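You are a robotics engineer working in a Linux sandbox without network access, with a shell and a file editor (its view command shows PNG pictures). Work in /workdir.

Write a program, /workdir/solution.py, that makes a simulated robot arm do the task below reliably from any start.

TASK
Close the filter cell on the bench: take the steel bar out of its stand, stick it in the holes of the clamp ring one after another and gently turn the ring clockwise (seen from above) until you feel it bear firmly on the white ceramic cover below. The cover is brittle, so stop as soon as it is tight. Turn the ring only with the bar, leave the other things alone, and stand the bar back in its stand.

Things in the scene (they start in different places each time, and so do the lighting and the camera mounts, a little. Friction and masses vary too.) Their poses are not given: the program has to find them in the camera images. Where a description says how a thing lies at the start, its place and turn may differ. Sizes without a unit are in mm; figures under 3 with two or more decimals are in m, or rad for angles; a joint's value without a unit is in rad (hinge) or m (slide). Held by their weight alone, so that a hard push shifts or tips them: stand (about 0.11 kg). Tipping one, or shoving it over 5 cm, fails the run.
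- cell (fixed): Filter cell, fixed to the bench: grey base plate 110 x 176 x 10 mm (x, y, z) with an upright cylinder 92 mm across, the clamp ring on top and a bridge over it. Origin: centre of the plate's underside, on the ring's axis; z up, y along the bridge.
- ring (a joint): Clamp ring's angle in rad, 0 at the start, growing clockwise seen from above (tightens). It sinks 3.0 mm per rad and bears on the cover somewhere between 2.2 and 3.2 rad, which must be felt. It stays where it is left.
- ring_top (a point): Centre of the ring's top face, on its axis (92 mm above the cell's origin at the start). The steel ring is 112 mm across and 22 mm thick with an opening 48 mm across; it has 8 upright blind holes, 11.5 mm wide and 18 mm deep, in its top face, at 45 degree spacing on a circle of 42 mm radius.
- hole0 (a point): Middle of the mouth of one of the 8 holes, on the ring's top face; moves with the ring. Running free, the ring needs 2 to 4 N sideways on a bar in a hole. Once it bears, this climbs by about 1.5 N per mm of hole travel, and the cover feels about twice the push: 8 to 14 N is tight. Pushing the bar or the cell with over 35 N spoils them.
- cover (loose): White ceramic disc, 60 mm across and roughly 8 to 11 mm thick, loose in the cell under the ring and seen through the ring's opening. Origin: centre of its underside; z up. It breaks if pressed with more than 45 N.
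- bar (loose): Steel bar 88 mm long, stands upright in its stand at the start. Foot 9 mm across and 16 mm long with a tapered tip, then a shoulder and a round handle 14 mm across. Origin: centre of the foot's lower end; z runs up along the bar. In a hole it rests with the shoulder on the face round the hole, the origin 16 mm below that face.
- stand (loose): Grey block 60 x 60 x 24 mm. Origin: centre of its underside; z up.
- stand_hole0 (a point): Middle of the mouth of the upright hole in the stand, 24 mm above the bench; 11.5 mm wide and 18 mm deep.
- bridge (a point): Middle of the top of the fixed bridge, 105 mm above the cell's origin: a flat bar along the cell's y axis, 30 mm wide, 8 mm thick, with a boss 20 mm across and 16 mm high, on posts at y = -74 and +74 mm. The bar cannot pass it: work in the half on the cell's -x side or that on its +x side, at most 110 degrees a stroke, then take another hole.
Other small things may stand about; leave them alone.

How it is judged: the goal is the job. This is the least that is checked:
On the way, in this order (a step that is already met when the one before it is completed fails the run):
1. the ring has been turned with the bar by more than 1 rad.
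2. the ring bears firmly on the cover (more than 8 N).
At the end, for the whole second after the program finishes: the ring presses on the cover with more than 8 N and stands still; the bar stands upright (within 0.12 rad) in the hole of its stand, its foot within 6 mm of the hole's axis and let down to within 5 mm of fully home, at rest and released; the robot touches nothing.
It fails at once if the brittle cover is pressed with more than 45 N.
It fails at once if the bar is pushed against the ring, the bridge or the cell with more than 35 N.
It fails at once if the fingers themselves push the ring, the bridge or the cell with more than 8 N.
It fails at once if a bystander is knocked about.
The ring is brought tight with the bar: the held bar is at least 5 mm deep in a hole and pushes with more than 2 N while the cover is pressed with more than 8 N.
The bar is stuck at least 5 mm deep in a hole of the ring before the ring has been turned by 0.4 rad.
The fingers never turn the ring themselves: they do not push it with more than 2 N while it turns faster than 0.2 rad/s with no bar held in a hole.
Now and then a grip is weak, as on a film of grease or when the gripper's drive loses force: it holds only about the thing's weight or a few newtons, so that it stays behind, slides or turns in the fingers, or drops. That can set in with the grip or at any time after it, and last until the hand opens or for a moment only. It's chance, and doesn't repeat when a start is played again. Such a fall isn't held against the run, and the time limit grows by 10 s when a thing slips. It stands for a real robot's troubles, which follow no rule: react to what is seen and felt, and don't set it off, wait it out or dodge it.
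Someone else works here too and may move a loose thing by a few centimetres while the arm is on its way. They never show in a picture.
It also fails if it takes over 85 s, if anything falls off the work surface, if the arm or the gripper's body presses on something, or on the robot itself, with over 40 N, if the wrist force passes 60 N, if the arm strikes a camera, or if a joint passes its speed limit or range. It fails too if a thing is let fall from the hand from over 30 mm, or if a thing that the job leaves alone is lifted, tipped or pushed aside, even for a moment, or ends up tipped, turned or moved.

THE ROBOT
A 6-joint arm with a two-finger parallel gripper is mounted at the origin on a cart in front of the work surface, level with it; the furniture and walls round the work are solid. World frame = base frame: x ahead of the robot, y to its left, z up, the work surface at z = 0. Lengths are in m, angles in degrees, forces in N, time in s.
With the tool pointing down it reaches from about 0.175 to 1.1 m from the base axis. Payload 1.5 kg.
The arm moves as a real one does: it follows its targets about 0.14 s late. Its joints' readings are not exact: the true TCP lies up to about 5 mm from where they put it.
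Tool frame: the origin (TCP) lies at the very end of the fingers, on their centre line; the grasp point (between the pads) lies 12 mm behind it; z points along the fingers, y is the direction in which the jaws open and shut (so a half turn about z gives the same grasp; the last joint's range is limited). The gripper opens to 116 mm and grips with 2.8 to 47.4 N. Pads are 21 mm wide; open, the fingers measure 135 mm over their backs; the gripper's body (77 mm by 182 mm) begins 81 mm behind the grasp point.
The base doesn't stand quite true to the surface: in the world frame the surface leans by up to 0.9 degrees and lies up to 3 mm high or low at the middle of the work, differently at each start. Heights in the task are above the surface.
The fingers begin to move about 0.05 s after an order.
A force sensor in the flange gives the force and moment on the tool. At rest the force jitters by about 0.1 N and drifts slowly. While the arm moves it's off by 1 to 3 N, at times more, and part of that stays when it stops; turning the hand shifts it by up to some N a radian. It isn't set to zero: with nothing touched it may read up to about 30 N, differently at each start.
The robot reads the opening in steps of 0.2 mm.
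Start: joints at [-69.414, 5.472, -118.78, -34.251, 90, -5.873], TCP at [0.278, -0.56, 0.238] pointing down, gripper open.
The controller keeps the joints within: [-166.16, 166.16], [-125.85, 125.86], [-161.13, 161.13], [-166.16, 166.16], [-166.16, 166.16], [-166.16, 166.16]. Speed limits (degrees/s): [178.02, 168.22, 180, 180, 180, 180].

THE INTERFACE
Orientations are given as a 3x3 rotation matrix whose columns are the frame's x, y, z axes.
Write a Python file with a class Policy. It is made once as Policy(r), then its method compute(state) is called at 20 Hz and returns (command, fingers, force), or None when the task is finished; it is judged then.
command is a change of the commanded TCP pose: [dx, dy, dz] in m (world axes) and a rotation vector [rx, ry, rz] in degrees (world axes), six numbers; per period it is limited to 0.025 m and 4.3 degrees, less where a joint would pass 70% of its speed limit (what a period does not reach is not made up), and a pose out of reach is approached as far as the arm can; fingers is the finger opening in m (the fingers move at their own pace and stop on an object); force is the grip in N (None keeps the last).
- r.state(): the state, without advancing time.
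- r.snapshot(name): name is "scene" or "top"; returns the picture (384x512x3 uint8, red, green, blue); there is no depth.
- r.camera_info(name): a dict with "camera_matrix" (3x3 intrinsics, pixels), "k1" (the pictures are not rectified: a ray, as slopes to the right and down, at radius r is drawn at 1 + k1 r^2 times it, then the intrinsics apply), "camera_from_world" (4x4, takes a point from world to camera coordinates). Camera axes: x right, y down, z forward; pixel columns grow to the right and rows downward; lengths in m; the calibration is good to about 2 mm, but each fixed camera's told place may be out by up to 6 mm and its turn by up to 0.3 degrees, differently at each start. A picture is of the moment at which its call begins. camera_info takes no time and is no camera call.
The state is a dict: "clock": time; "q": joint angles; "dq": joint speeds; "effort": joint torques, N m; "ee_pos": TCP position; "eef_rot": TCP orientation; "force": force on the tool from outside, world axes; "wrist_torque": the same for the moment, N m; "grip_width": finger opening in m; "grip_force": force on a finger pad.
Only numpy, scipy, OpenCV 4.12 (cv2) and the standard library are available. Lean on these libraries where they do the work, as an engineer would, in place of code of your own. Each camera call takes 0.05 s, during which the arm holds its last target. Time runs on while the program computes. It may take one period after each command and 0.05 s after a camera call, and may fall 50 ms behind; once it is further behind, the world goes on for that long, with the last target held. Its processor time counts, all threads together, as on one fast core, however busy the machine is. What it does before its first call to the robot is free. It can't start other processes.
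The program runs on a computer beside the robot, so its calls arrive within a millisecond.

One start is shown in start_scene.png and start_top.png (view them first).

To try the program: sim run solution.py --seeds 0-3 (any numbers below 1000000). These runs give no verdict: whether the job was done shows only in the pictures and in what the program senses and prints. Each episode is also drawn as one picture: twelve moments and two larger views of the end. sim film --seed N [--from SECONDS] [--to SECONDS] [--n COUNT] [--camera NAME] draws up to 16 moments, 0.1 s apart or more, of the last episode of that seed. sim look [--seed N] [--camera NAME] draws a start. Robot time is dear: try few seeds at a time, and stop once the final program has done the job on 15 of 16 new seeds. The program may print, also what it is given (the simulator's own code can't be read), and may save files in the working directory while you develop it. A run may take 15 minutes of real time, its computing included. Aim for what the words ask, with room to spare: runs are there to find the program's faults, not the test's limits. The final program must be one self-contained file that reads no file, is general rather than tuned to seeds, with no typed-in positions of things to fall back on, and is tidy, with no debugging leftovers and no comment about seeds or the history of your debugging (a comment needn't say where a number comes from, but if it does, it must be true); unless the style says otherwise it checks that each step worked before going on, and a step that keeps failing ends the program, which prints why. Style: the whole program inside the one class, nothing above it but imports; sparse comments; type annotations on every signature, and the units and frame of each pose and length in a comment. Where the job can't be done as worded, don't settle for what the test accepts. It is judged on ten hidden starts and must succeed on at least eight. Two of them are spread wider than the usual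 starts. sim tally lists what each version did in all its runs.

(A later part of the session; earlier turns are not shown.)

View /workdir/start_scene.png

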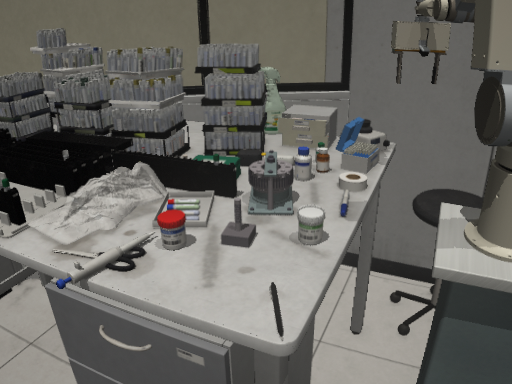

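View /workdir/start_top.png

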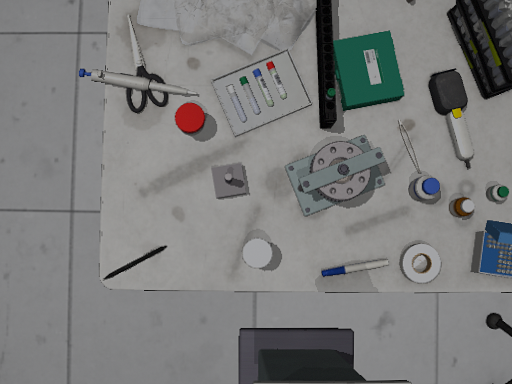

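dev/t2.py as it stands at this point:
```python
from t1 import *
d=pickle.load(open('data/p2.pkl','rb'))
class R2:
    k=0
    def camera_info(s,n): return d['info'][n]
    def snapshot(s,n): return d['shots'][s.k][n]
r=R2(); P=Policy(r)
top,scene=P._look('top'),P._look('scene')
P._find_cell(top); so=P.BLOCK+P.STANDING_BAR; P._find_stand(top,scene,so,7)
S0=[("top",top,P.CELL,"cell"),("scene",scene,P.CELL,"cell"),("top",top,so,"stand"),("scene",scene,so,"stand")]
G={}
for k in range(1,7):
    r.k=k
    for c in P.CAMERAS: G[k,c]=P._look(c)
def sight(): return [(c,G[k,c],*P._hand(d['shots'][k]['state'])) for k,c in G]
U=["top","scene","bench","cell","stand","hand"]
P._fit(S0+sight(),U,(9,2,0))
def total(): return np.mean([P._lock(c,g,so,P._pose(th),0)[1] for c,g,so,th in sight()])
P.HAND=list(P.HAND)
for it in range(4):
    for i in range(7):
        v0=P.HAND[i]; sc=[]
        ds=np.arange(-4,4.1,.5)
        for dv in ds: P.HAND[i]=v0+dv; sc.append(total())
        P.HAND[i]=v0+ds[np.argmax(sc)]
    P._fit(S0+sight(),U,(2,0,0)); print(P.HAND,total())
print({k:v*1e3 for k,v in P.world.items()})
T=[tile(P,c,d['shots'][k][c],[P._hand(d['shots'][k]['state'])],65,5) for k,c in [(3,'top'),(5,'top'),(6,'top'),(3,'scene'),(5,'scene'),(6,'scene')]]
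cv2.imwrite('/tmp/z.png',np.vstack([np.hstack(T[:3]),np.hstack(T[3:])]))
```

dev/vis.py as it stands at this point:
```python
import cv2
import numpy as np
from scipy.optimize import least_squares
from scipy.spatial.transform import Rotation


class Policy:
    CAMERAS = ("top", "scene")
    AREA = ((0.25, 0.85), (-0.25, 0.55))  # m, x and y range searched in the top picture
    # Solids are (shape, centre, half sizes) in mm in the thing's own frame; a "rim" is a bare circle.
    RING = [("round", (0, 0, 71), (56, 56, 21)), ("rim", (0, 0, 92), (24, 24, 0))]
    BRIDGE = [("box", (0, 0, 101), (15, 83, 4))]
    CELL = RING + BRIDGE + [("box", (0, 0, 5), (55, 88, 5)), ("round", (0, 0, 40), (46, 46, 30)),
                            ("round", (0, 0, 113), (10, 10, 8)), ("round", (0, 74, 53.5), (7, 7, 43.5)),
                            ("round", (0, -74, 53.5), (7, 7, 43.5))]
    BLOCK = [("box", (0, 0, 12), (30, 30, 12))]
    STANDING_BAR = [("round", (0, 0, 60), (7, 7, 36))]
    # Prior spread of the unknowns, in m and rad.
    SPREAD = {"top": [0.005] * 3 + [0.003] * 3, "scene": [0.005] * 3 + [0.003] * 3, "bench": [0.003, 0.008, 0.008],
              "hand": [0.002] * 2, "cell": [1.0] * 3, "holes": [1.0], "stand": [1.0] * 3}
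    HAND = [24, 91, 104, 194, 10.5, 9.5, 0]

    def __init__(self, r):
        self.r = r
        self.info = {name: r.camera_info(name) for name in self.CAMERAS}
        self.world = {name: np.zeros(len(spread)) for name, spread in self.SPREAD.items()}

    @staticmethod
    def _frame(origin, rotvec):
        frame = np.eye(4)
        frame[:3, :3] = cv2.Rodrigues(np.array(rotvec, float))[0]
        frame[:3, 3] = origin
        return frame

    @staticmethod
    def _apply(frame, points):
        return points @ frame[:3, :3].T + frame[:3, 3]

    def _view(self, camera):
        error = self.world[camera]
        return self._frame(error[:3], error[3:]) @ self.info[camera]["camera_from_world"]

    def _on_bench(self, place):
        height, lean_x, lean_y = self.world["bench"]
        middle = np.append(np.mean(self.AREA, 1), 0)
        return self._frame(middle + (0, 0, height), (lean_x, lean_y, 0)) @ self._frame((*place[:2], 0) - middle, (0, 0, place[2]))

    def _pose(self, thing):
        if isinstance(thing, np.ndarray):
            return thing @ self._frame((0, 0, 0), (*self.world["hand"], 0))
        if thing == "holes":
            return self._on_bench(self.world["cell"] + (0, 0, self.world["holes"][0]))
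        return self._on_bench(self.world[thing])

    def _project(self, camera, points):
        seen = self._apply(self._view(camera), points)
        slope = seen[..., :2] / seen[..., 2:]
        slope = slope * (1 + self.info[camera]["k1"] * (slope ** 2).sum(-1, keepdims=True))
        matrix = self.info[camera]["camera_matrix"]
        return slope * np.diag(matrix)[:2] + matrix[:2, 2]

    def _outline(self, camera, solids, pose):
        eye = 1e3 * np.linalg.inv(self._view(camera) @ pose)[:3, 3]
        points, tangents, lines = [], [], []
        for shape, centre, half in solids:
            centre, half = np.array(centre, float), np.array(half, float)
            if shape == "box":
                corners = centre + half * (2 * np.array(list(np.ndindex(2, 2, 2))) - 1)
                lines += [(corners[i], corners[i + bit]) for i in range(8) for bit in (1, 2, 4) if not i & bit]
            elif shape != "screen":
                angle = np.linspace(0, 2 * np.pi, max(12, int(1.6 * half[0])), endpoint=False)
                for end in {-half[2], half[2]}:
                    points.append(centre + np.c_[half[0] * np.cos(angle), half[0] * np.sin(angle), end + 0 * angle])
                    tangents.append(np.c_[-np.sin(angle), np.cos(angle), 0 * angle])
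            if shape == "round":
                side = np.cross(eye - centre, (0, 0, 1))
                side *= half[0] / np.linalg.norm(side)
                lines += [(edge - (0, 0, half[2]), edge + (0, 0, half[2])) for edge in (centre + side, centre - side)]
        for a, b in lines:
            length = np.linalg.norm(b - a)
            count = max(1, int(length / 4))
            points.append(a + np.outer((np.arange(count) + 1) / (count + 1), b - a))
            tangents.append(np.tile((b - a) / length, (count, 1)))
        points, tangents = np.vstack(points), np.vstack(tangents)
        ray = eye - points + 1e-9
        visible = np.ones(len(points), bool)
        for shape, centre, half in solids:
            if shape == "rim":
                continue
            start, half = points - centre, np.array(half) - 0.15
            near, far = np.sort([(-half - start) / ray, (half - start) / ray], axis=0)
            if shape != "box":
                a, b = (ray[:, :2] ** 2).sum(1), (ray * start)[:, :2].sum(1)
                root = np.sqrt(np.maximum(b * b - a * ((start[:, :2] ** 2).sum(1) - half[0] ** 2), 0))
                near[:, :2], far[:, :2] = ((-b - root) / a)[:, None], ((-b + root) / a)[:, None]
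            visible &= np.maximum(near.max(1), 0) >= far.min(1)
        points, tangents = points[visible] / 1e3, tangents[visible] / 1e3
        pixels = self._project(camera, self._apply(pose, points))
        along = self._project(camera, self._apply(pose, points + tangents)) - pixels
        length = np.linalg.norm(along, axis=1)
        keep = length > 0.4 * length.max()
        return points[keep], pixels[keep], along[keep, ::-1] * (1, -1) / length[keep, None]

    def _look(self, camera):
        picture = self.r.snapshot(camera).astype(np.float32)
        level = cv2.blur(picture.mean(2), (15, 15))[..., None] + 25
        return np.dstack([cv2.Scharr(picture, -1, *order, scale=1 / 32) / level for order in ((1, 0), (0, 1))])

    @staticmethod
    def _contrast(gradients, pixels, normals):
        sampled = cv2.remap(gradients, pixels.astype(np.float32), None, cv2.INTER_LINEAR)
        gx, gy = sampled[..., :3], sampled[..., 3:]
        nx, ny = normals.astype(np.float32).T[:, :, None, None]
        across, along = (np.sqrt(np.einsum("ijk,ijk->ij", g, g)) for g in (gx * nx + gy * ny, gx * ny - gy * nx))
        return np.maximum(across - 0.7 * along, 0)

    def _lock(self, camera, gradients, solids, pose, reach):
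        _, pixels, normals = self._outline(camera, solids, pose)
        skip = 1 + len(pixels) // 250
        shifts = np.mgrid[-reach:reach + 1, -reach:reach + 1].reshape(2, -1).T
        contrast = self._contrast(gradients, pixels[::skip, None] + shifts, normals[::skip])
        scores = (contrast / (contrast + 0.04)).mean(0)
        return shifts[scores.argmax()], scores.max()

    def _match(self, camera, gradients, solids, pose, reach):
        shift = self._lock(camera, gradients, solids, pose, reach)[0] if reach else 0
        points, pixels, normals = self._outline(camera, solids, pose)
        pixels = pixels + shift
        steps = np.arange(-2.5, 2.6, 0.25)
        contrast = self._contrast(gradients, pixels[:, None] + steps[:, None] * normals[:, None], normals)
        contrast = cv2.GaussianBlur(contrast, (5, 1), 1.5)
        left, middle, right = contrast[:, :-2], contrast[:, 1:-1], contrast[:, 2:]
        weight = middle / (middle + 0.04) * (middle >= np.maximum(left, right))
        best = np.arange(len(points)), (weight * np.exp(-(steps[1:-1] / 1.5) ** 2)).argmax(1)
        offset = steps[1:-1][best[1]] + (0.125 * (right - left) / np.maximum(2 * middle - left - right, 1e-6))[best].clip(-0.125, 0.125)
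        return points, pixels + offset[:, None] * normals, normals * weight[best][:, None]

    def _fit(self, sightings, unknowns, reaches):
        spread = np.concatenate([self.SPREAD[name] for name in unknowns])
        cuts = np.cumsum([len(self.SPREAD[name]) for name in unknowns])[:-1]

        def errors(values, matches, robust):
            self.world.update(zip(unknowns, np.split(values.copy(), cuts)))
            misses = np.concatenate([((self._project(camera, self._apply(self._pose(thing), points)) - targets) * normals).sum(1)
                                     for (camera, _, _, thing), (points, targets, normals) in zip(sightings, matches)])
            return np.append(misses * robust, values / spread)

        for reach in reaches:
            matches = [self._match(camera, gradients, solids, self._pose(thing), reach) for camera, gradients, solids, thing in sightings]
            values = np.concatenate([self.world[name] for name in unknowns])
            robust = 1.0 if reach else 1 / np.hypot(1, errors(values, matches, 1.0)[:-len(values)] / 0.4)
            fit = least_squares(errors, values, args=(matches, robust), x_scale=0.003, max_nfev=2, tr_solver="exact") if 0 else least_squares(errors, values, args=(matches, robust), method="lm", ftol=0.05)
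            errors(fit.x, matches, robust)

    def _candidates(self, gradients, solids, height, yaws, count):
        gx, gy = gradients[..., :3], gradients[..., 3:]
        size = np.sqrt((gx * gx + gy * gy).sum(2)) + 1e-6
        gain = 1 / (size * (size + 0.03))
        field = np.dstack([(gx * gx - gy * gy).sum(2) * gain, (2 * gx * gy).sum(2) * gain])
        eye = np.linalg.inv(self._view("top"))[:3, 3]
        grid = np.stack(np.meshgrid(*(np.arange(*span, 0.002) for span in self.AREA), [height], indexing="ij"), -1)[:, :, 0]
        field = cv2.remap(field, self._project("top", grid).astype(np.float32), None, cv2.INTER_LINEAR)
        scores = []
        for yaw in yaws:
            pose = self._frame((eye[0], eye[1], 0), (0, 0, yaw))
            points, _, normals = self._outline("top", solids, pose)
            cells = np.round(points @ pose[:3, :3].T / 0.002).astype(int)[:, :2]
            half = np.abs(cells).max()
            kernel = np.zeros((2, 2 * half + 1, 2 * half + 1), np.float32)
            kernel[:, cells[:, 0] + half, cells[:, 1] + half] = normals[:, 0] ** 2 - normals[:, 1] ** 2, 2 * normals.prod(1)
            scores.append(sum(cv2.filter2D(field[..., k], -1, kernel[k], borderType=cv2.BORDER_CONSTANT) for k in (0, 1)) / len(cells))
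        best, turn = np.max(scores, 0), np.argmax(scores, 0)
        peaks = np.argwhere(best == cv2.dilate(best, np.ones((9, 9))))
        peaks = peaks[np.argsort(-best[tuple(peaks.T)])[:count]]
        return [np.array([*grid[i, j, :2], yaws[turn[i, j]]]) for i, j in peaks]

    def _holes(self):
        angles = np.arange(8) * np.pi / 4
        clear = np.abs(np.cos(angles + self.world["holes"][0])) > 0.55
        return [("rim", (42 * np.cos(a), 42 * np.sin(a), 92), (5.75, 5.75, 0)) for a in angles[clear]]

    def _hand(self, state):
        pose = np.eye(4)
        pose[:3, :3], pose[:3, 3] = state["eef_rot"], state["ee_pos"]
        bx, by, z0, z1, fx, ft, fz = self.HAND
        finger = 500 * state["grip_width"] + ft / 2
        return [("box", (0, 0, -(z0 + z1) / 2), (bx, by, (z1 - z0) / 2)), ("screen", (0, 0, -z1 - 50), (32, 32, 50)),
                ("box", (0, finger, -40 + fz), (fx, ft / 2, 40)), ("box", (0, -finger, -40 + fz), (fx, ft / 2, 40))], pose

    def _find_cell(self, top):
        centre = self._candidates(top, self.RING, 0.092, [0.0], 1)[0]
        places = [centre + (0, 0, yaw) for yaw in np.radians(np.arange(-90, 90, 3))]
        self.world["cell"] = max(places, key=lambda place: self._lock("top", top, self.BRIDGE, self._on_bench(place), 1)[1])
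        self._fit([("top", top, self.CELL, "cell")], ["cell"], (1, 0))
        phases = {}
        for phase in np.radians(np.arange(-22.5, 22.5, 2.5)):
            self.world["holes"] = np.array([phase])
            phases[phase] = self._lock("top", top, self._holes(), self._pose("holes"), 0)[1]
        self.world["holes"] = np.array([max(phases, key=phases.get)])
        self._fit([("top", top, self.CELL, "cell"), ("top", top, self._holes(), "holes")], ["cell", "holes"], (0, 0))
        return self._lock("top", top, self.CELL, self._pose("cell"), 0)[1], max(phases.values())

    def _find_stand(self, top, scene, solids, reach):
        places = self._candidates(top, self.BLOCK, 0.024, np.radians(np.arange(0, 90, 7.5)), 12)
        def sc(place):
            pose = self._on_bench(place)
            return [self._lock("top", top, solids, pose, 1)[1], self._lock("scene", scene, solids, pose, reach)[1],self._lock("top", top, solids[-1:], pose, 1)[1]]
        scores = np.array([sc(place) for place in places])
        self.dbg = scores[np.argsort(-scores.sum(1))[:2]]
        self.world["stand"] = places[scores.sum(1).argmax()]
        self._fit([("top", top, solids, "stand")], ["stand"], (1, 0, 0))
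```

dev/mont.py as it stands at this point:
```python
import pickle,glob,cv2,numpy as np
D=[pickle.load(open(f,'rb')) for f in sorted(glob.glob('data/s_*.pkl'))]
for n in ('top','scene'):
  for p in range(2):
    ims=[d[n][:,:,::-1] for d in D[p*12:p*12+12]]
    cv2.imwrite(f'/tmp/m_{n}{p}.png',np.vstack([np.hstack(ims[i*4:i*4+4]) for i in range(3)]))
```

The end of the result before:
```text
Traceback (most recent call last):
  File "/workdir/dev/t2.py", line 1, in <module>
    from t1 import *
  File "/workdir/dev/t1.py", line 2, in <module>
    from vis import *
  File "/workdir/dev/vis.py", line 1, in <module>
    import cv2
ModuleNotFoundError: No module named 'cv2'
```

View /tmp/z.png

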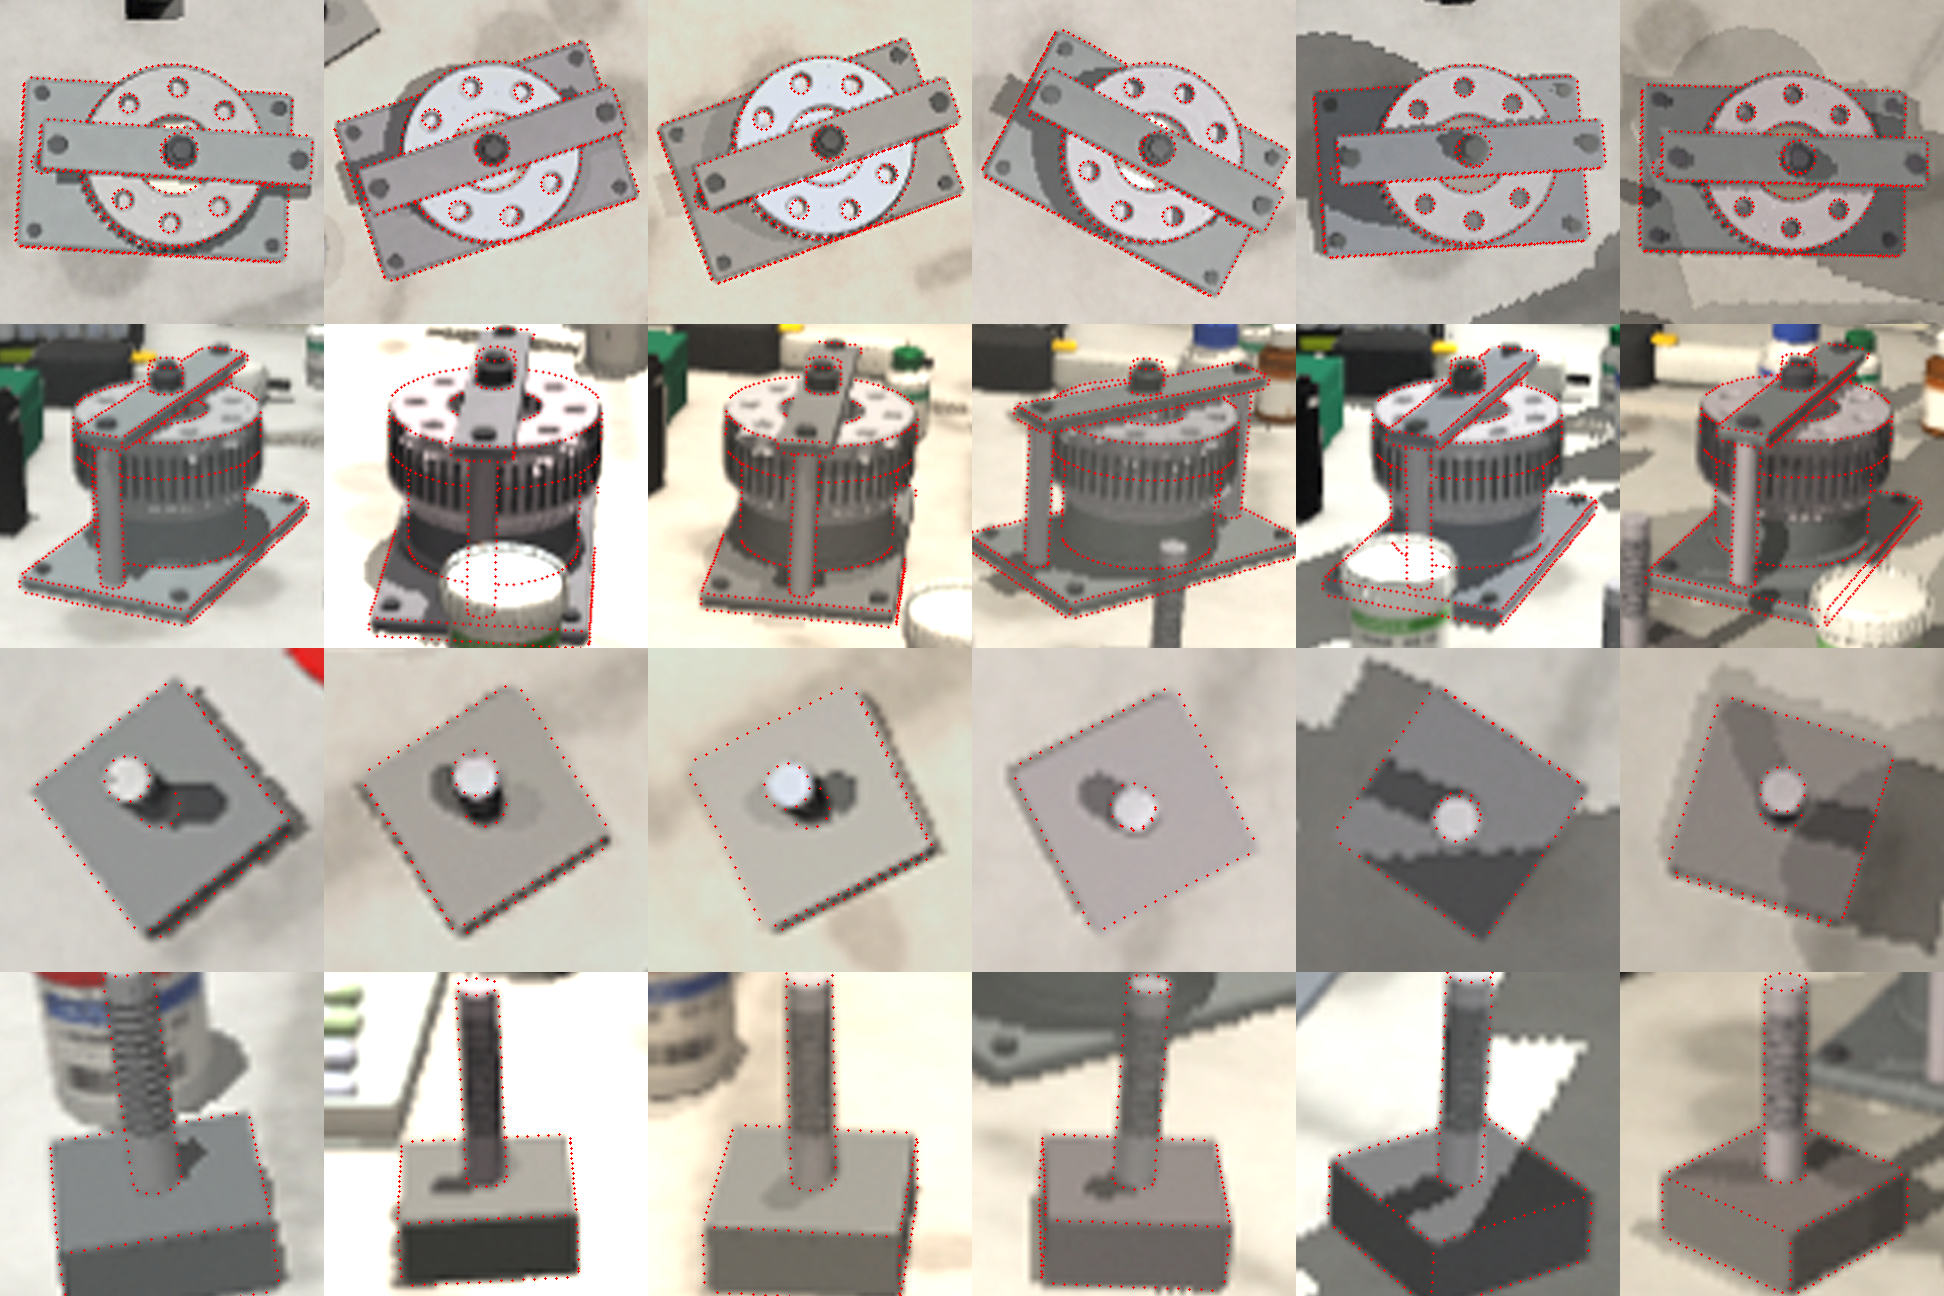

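```bash
cd /workdir; OMP_NUM_THREADS=1 python3 dev/t2.py
```

View /tmp/z.png

```text
[np.float64(21.0), np.float64(90.5), np.float64(107.5), np.float64(194.0), np.float64(10.5), np.float64(10.0), np.float64(0.0)] 0.66576844
[np.float64(21.5), np.float64(89.5), np.float64(108.0), np.float64(195.0), np.float64(10.0), np.float64(10.0), np.float64(2.0)] 0.678431
[np.float64(21.5), np.float64(89.5), np.float64(109.0), np.float64(195.0), np.float64(10.0), np.float64(10.0), np.float64(2.0)] 0.68022066
[np.float64(22.0), np.float64(91.0), np.float64(110.0), np.float64(195.5), np.float64(9.5), np.float64(10.0), np.float64(1.5)] 0.6955049
{'top': array([-3.472,  7.468,  4.444, -0.537, -1.376,  7.069]), 'scene': array([-0.537,  1.724,  0.019, -4.683,  3.226,  0.709]), 'bench': array([ 1.079,  1.395, 19.874]), 'hand': array([ 1.171, -3.787]), 'cell': array([536.076,   4.225,  38.634]), 'holes': array([-15.217]), 'stand': array([ 537.613,  324.702, 1291.484])}
```

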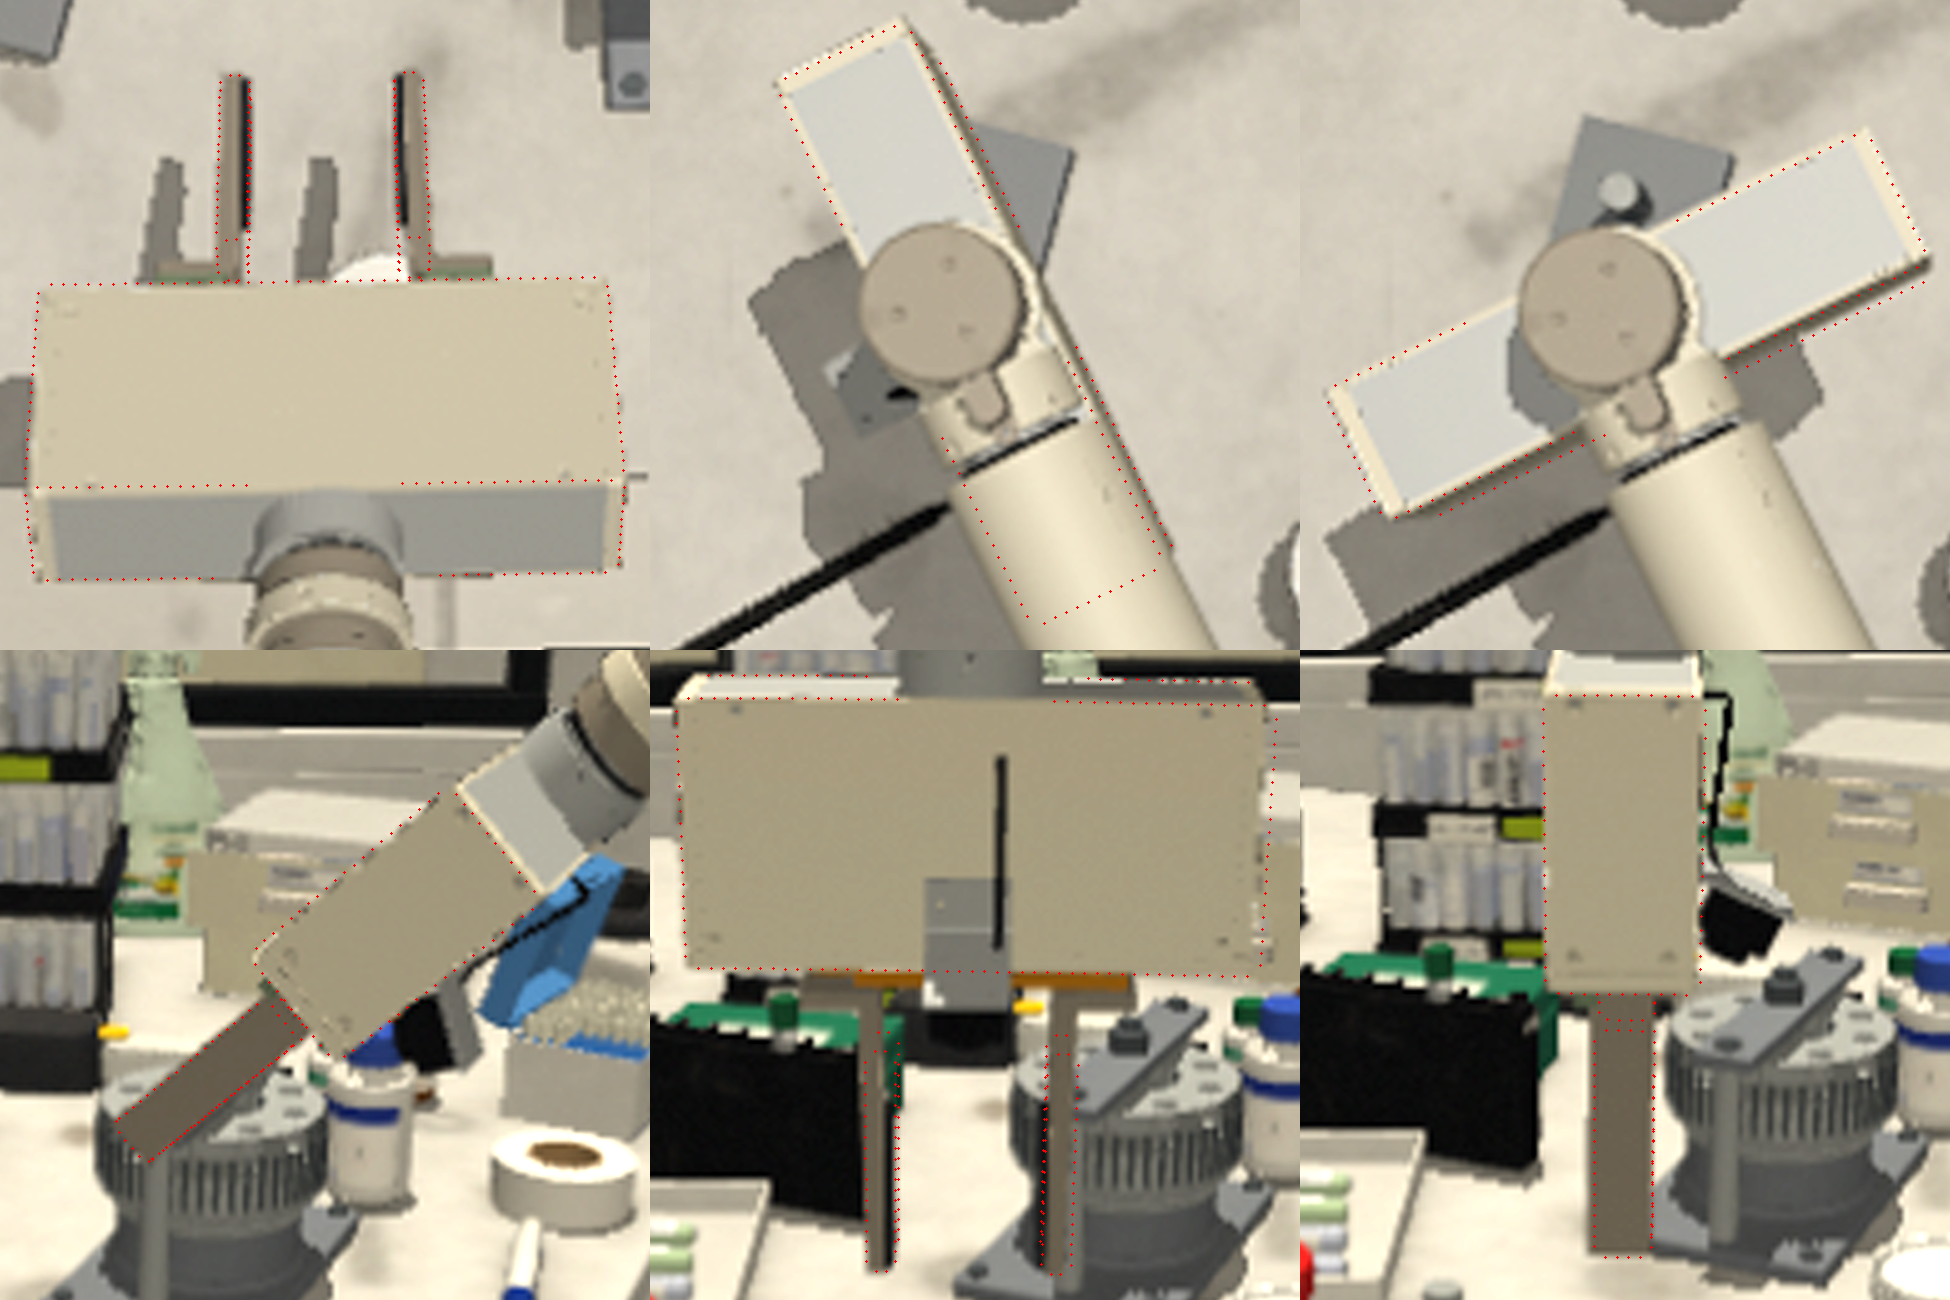

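```bash
cd /workdir; cat > dev/head.py <<'E'
from collections import deque
from collections.abc import Callable, Generator, Sequence
from typing import Any

import cv2
import numpy as np
from scipy.optimize import least_squares
from scipy.spatial.transform import Rotation


class Policy:
    """Closes the filter cell with the bar.

    Unless noted, lengths are in m, angles in rad, forces in N, and points in the world frame as the
    arm's joints report it. A pose is a 4x4 transform from a thing's own frame to that frame.
    """

    PERIOD = 0.05  # s
    CAMERAS = ("top", "scene")
    AREA = ((0.25, 0.85), (-0.25, 0.55))  # m, world x and y range searched in the top picture
    UP = np.array([0.0, 0.0, 1.0])

    # Solids are (shape, centre, half sizes), in mm in the thing's own frame. A "rim" is a bare
    # circle; a "screen" is a cylinder that only hides what lies behind it.
    RING = [("round", (0, 0, 71), (56, 56, 21)), ("rim", (0, 0, 92), (24, 24, 0))]
    BRIDGE = [("box", (0, 0, 101), (15, 83, 4))]
    CELL = RING + BRIDGE + [
        ("box", (0, 0, 5), (55, 88, 5)), ("round", (0, 0, 30), (46, 46, 20)), ("round", (0, 0, 113), (10, 10, 8)),
        ("round", (0, 74, 53.5), (7, 7, 43.5)), ("round", (0, -74, 53.5), (7, 7, 43.5))]
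    BLOCK = [("box", (0, 0, 12), (30, 30, 12))]
    EMPTY_STAND = BLOCK + [("rim", (0, 0, 24), (5.75, 5.75, 0))]
    FULL_STAND = BLOCK + [("round", (0, 0, 60), (7, 7, 36))]
    HAND_BODY = [("box", (0, 0, -154), (22, 90.5, 43)), ("screen", (0, 0, -247), (32, 32, 50))]

    # Prior spread of the unknowns: camera shift (m) and turn (rad) in camera axes; bench height (m)
    # and lean (rad); tool lean (rad); world x, y (m) and yaw (rad) of the things.
    SPREAD = {"top": [0.005] * 3 + [0.003] * 3, "scene": [0.005] * 3 + [0.003] * 3,
              "bench": [0.003, 0.008, 0.008], "hand": [0.002] * 2, "cell": [1.0] * 3, "stand": [1.0] * 3}

    HOLE_CIRCLE = 0.042  # m, radius
    RING_FACE = 0.092  # m above the bench at the start
    STAND_FACE = 0.024  # m above the bench
    PITCH = 0.003  # m of sinking per rad
    FOOT = 0.016  # m, length of the bar's foot
    HANDLE = 0.014  # m, diameter
    GRIP_HEIGHT = 0.048  # m, TCP above the bar's lower end
    TRAVEL_HEIGHT = 0.180  # m, TCP above the bench
    OPEN = 0.044  # m
    GRIP = 45.0  # N
    TIGHT = 11.0  # N along the hole circle

    def __init__(self, r: Any) -> None:
        self.r = r
        self.info = {name: r.camera_info(name) for name in self.CAMERAS}
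        self.world = {name: np.zeros(len(spread)) for name, spread in self.SPREAD.items()}
        self.state = r.state()
        self.position = np.array(self.state["ee_pos"])  # commanded TCP
        self.attitude = np.array(self.state["eef_rot"])
        self.opening = self.OPEN
        self.recent = deque(maxlen=6)
        self.free_samples = []
        self.tool_bias = np.zeros(3)  # N, tool axes
        self.world_bias = np.zeros(3)
        self.job = self._job()

    def compute(self, state: dict) -> tuple[np.ndarray, float, float] | None:
        self.state = state
        self.recent.append(state)
        try:
            return next(self.job), self.opening, self.GRIP
        except StopIteration:
            return None
        except RuntimeError as reason:
            print(f"Stopped at {state['clock']:.1f} s: {reason}")
            return None

    def _note(self, *what): pass

    # ---- the job

    def _job(self) -> Generator:
        yield from self._survey()
        yield from self._take_from_stand()
        yield from self._tighten()
        yield from self._put_back()

    def _survey(self) -> Generator:
        top, scene = self._look("top"), self._look("scene")
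        self._find_cell(top)
        self._find_stand(top, scene, self.FULL_STAND, 7)
        self.sightings = [("top", top, self.CELL, "cell"), ("top", top, self.FULL_STAND, "stand"),
                     ("scene", scene, self.FULL_STAND, "stand")]
        yield from self._move(np.array([0.5, self.world["cell"][1], self.TRAVEL_HEIGHT]), self._down(0, 0.55), 0.4)
        yield from self._settle()
        self.sightings += self._sight_hand()
        yield from self._stand_back()
        self.sightings += self._sight_hand()
        self._fit(self.sightings, list(self.SPREAD), (9, 0))
        self.sightings.append(("scene", scene, self.CELL, "cell"))
        self._fit(self.sightings, list(self.SPREAD), (1, 0, 0))
        self._note("world", {k: (v * 1e3).round(1).tolist() for k, v in self.world.items()}, self.phase)

    def _stand_yaw(self) -> float:
        sight = np.linalg.inv(self._view("scene"))[:2, 3] - self.world["stand"][:2]
        return np.arctan2(sight[1], sight[0]) - np.pi / 2

    def _stand_back(self) -> Generator:
        eye = np.linalg.inv(self._view("top"))[:3, 3]
        stand = self.world["stand"][:2]
        apparent = stand - 0.11 * stand / np.linalg.norm(stand)
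        place = apparent + (eye[:2] - apparent) * 0.35 / eye[2]
        yield from self._move(np.append(place, self.TRAVEL_HEIGHT - 0.02), self._down(self._stand_yaw()), 0.3)
        yield from self._settle()

    def _hover_over_stand(self, solids, height) -> Generator:
        for _ in range(4):
            before = self.world["stand"].copy()
            self._find_stand(self._look("top"), self._look("scene"), solids, 1)
            self._note("stand shift", (self.world["stand"] - before) * 1e3)
            above = self._apply(self._pose("stand"), np.array([0, 0, self.STAND_FACE]))
            yield from self._move(above + self.UP * height, self._down(self._stand_yaw()), 0.2)
            yield from self._settle()
            self._sight_hand()
            shift, score = self._lock("scene", self._look("scene"), solids, self._pose("stand"), 12)
            self._note("hover check", shift, score)
            if np.abs(shift).max() <= 1 and score > 0.45:
                return above
            yield from self._move(above + self.UP * 0.13, self.attitude, 0.2)
            yield from self._stand_back()
        raise RuntimeError("the stand is never where it was last seen")

    def _take_from_stand(self) -> Generator:
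        mouth = yield from self._hover_over_stand(self.FULL_STAND, 0.095)
        yield from self._move(mouth + self.UP * (self.GRIP_HEIGHT - self.FOOT), self.attitude, 0.1)
        yield from self._settle()
        self._tare()
        self.opening = 0.0
        yield from self._wait(0.7)
        self._note("gripped", self.state["grip_width"], self.state["grip_force"], self._force(), (self.state["ee_pos"] - mouth) * 1e3)
        self._look("scene")
        yield from self._move(self.position + self.UP * 0.03, self.attitude, 0.06)
        yield from self._settle()
        self._note("lifted", self.state["grip_width"], self.state["grip_force"], self._force())
        self._look("scene")
        yield from self._move(np.append(self.position[:2], self.TRAVEL_HEIGHT), self.attitude, 0.2)

    def _hole(self, angle: float) -> np.ndarray:
        """Mouth of a hole at this angle, clockwise from the cell's -x axis."""
        local = (-self.HOLE_CIRCLE * np.cos(angle), self.HOLE_CIRCLE * np.sin(angle), self.RING_FACE - self.PITCH * self.turned)
        return self._apply(self._pose("cell"), np.array(local)) + self.ring_offset

    def _at_hole(self, angle):
        return self._down(self.world["cell"][2] - angle)

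    def _tighten(self) -> Generator:
        self.turned, self.ring_offset = 0.0, np.zeros(3)
        first = True
        for _ in range(6):
            angle = (self.turned - self.phase + np.radians(51)) % (np.pi / 4) - np.radians(51)
            mouth = self._hole(angle)
            if first:
                yield from self._move(np.append(mouth[:2], self.TRAVEL_HEIGHT), self._at_hole(angle), 0.25)
            first = False
            yield from self._move(mouth + self.UP * (self.GRIP_HEIGHT + 0.006), self._at_hole(angle), 0.12)
            yield from self._settle()
            self._look("scene")
            yield from self._insert(mouth)
            self._look("scene")
            tight, push = yield from self._stroke(angle)
            loaded = self._force(6)
            yield from self._withdraw()
            self._note("stroke", tight, push, self.turned, self.ring_offset * 1e3, "loaded", loaded, "free", self._force(4), np.linalg.norm((loaded-self._force(4))[:2]))
            if tight:
                yield from self._move(np.append(self.position[:2], self.TRAVEL_HEIGHT), self.attitude, 0.2)
                return
        raise RuntimeError("the ring does not come tight")

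    def _give(self, gain: float = 0.00015) -> np.ndarray:
        force = self._force(2) * (1, 1, 0)
        size = np.linalg.norm(force) + 1e-9
        return force / size * min(gain * max(size - 1.5, 0), 0.001)

    def _insert(self, mouth: np.ndarray) -> Generator:
        self._tare()
        home = mouth[2] + self.GRIP_HEIGHT - self.FOOT
        while self._force(1)[2] < 4 and self.state["ee_pos"][2] > home - 0.005:
            yield from self._step(self.position + self._give() - self.UP * 0.012 * self.PERIOD, self.attitude)
        reached = self.state["ee_pos"][2]
        self._note("contact", (self.state["ee_pos"] - (*mouth[:2], home)) * 1e3, self._force(1))
        yield from self._step(np.append(self.position[:2], reached + 0.002), self.attitude)
        yield from self._wait(0.3)
        if abs(reached - home) > 0.0049:
            raise RuntimeError("missed")
        self.seat = reached - home

    def _stroke(self, angle: float) -> Generator:
        start, turned_before = angle, self.turned
        lift = self.GRIP_HEIGHT - self.FOOT + self.seat + 0.002
        tight, speed = False, 0.0
        while angle < np.radians(48):
            outward = -self.attitude[:, 0]
            forward = np.cross(outward, self.UP)
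            force = self._force(3)
            push, radial = -force @ forward, force @ outward
            if push > self.TIGHT - 0.5:
                tight = True
                break
            wanted = np.clip((self.TIGHT + 1 - push) * (0.004 if self.turned < 1.95 else 0.0015), 0.002, 0.03)
            speed = min(wanted, speed + 0.004)
            angle += speed * self.PERIOD / self.HOLE_CIRCLE
            self.turned = turned_before + angle - start
            self.ring_offset += outward * 0.0001 * (radial - np.clip(radial, -1.5, 1.5))
            yield from self._step(self._hole(angle) + self.UP * lift, self._at_hole(angle))
        yield from self._wait(0.5)
        push = -self._force(5) @ forward
        local = self._apply(np.linalg.inv(self._pose("cell")), self.state["ee_pos"] - self.ring_offset)
        self.turned = turned_before + np.arctan2(local[1], -local[0]) - start - 0.00125 / self.HOLE_CIRCLE
        return tight, push

    def _withdraw(self) -> Generator:
        for _ in range(30):
            if np.linalg.norm(self._force(2)[:2]) < 2.5:
                break
            yield from self._step(self.position + self._give(), self.attitude)
        for _ in range(14):
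            yield from self._step(self.position + self._give() + self.UP * 0.0015, self.attitude)
        yield from self._settle()

    def _put_back(self) -> Generator:
        yield from self._stand_back()
        mouth = yield from self._hover_over_stand(self.EMPTY_STAND, self.GRIP_HEIGHT + 0.008)
        yield from self._insert(mouth)
        self.opening = self.OPEN
        yield from self._wait(0.5)
        yield from self._move(self.position + self.UP * 0.1, self.attitude, 0.15)
        yield from self._stand_back()
        before = self.world["stand"].copy()
        self._find_stand(self._look("top"), self._look("scene"), self.FULL_STAND, 1)
        self._note("end shift", (self.world["stand"] - before) * 1e3)

    # ---- motion and touch

    @staticmethod
    def _down(yaw: float, tilt: float = 0.0) -> np.ndarray:
        return Rotation.from_euler("ZY", (yaw, -tilt)).as_matrix() @ np.diag([1.0, -1.0, -1.0])

    def _step(self, position: np.ndarray, attitude: np.ndarray) -> Generator:
        turn = Rotation.from_matrix(attitude @ self.attitude.T).as_rotvec(degrees=True)
        command = np.append(position - self.position, turn)
        self.position, self.attitude = position, attitude
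        yield command

    def _wait(self, seconds: float) -> Generator:
        for _ in range(round(seconds / self.PERIOD)):
            yield np.zeros(6)

    def _move(self, position: np.ndarray, attitude: np.ndarray, speed: float) -> Generator:
        origin, start = self.position, self.attitude
        turn = Rotation.from_matrix(attitude @ start.T).as_rotvec()
        seconds = np.pi / 2 * max(np.linalg.norm(position - origin) / speed, np.linalg.norm(turn) / 1.4, 0.2)
        for phase in np.linspace(0, np.pi, int(seconds / self.PERIOD) + 2)[1:]:
            share = (1 - np.cos(phase)) / 2
            self.free_samples.append(self.state)
            yield from self._step(origin + share * (position - origin), Rotation.from_rotvec(share * turn).as_matrix() @ start)

    def _settle(self) -> Generator:
        yield from self._wait(0.25)
        for _ in range(15):
            if np.linalg.norm(self.recent[-1]["ee_pos"] - self.recent[-3]["ee_pos"]) < 0.0003:
                break
            yield from self._wait(self.PERIOD)
        self._note("settled", (self.state["ee_pos"] - self.position) * 1e3)

    def _tare(self) -> None:
        rows = np.vstack([np.c_[np.eye(2), s["eef_rot"][:2]] for s in self.free_samples])
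        readings = np.concatenate([s["force"][:2] for s in self.free_samples])
        self.tool_bias = np.linalg.lstsq(rows, readings, rcond=None)[0][2:]
        self.world_bias = self.world_bias + self._force(3)

    def _force(self, count: int = 3) -> np.ndarray:
        return np.mean([s["force"] - s["eef_rot"] @ self.tool_bias for s in list(self.recent)[-count:]], 0) - self.world_bias

    # ---- finding things

    def _sight_hand(self) -> list:
        state = self.r.state()
        pose = np.eye(4)
        pose[:3, :3], pose[:3, 3] = state["eef_rot"], state["ee_pos"]
        offset = 500 * state["grip_width"] + 4.9  # mm, tool y of a finger's middle
        solids = self.HAND_BODY + [("box", (0, side * offset, -40), (10.5, 4.9, 40)) for side in (-1, 1)]
        return [(camera, self._look(camera), solids, pose) for camera in self.CAMERAS]

    def _find_cell(self, top: np.ndarray) -> None:
        centre = self._candidates(top, self.RING, self.RING_FACE, [0.0], 1)[0]
        places = [centre + (0, 0, yaw) for yaw in np.radians(np.arange(-90, 90, 3))]
        self.world["cell"] = max(places, key=lambda place: self._lock("top", top, self.BRIDGE, self._on_bench(place), 1)[1])
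        self._fit([("top", top, self.CELL, "cell")], ["cell"], (1, 0, 0))
        if self._lock("top", top, self.CELL, self._pose("cell"), 0)[1] < 0.5:
            raise RuntimeError("the cell is not in the top picture")
        self.phase = self._hole_phase(top, self.RING_FACE)

    def _hole_phase(self, top: np.ndarray, face: float) -> float:
        phases = np.radians(np.arange(-22.5, 22.5, 0.25))
        holes = phases[:, None] + np.pi / 4 * np.array([-1, 0, 1, 3, 4, 5])
        spokes = np.exp(2j * np.pi * np.arange(16) / 16)
        def pixels(radius):
            flat = self.HOLE_CIRCLE * np.exp(1j * holes)[..., None] + radius * spokes
            points = np.stack([flat.real, flat.imag, np.full(flat.shape, face)], -1).reshape(len(phases), -1, 3)
            return self._project("top", self._apply(self._pose("cell"), points))
        rim = pixels(0.00575)
        outward = rim - pixels(0.0)
        sampled = cv2.remap(top, rim.astype(np.float32), None, cv2.INTER_LINEAR)
        flux = sampled[..., :3].mean(2) * outward[..., 0] + sampled[..., 3:].mean(2) * outward[..., 1]
        clear = np.repeat(np.abs(np.cos(holes)) > 0.55, len(spokes), axis=1)
        return phases[np.average(flux, 1, clear).argmax()]

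    def _find_stand(self, top: np.ndarray, scene: np.ndarray, solids: list, reach: int) -> None:
        places = self._candidates(top, self.BLOCK, self.STAND_FACE, np.radians(np.arange(0, 90, 7.5)), 12)
        scores = [np.mean([self._lock("top", top, solids, pose, 1)[1], self._lock("top", top, solids[-1:], pose, 1)[1],
                           self._lock("scene", scene, solids, pose, reach)[1]]) for pose in map(self._on_bench, places)]
        self._note("stand scores", np.sort(scores)[::-1][:2])
        self.world["stand"] = places[np.argmax(scores)]
        sightings = [("top", top, solids, "stand"), ("scene", scene, solids, "stand")]
        self._fit(sightings[:1 if reach > 1 else 2], ["stand"], (1, 0, 0))

E
python3 - <<'E'
v=open('dev/vis.py').read()
a=v.index("    @staticmethod\n    def _frame"); b=v.index("    def _holes(self)")
v=v[a:b]
v=v.replace('''        if thing == "holes":
            return self._on_bench(self.world["cell"] + (0, 0, self.world["holes"][0]))
''','').replace('least_squares(errors, values, args=(matches, robust), x_scale=0.003, max_nfev=2, tr_solver="exact") if 0 else ','')
open('solution.py','w').write(open('dev/head.py').read()+v.rstrip()+"\n")
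E
cat > dev/wrap.txt <<'E'


import pickle as _pk, time as _tm
np.set_printoptions(precision=2,suppress=True,linewidth=200)
_Base=Policy
class _R:
    def __init__(s,r): s.r=r; s.shots=[]
    def state(s): return s.r.state()
    def camera_info(s,n): return s.r.camera_info(n)
    def snapshot(s,n):
        st=s.r.state(); im=s.r.snapshot(n); s.shots.append((n,st,im)); return im
class Policy(_Base):
    def __init__(s,r):
        s.log=[]; s.notes=[]; _Base.__init__(s,_R(r))
    def _note(s,*w):
        s.notes.append((s.state['clock'],w))
        if w[0]!='settled': print('%.1f'%s.state['clock'],*w)
    def compute(s,st):
        try: c=_Base.compute(s,st)
        except Exception:
            import traceback; print(traceback.format_exc()); c=None
        s.log.append(dict(st,cmd=s.position.copy(),f=s._force(1),att=s.attitude,op=s.opening))
        if c is None or (st['clock']>83 and not hasattr(s,'fn')):
            s.fn=getattr(s,'fn','data/r_%d.pkl'%_tm.time_ns())
            _pk.dump(dict(log=s.log,shots=s.r.shots,info=s.info,world=s.world,notes=s.notes),open(s.fn,'wb')); print(s.fn)
        return c
E
cat > dev/go.sh <<'E'
#!/bin/bash
cd /workdir; cat solution.py dev/wrap.txt $2 > dev/logged.py; sim run dev/logged.py --seeds $1
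E
chmod +x dev/go.sh
cat > dev/t3.py <<'E'
import sys,pickle,glob; sys.path.insert(0,'.')
from solution import *
class R:
    def __init__(s,d): s.d=d
    def camera_info(s,n): return s.d[n+'_info']
    def snapshot(s,n): return s.d[n]
    def state(s): return s.d['state']
o=[]
for f in sorted(glob.glob('data/s_*.pkl')):
    P=Policy(R(pickle.load(open(f,'rb')))); P._find_cell(P._look('top')); o.append(np.degrees(P.phase).round(2))
print(np.array(o))
E
python3 dev/t3.py; dev/go.sh 1
```

```text
[-0.5  -1.   -0.25  0.   -0.25  0.    0.75 -5.25  0.75  0.25  0.75  0.75
  0.    0.    0.    0.    1.25  0.75  0.5  -0.25 -3.   -1.    0.75 -0.75]
seed 1: ran (26.65 s, 0.8 s of it while the program computed)
  peaks (forces smoothed over 0.04 s; joint_speed as a share of its limit): {'wrist_N': 15.11, 'joint_speed': 0.46}
  printed:
    0.0 stand scores [0.78 0.5 ]
    5.3 world {'top': [-3.5, 3.7, 3.9, -2.4, -2.7, 1.9], 'scene': [-1.3, 4.8, 2.2, -2.2, 2.0, -0.4], 'bench': [1.3, 1.1, 15.4], 'hand': [2.1, 0.2], 'cell': [534.4, 2.4, 43.8], 'stand': [537.3, 322.7, 1291.7]} -0.017453292519943295
    5.3 stand scores [0.8  0.45]
    5.3 stand shift [-0.04  0.17  4.13]
    7.2 hover check [0 0] 0.7753412
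    9.3 gripped 0.013072 44.982372131198645 [-0.99  1.09  0.79] [ 0.25 -0.17 32.95]
    10.7 lifted 0.013072 44.98631425201893 [ 0.59  0.11 -1.26]
    16.6 contact [-0.01 -1.29  1.31] [-5.02  1.24 10.69]
    21.8 stroke False 3.7268692443055804 1.5405507899573487 [ 1.39 -0.62  0.  ] loaded [-2.83 -2.35 -1.2 ] free [ 1.03 -0.09  0.38] 4.479430439852784
    25.0 contact [ 3.1  -0.95 17.14] [-1.83  0.55  6.64]
    Stopped at 25.4 s: missed
    data/r_1799215300520255460.pkl
seed 1 drawn, picture: /workdir/pics/film_26_1.png
1 run
```

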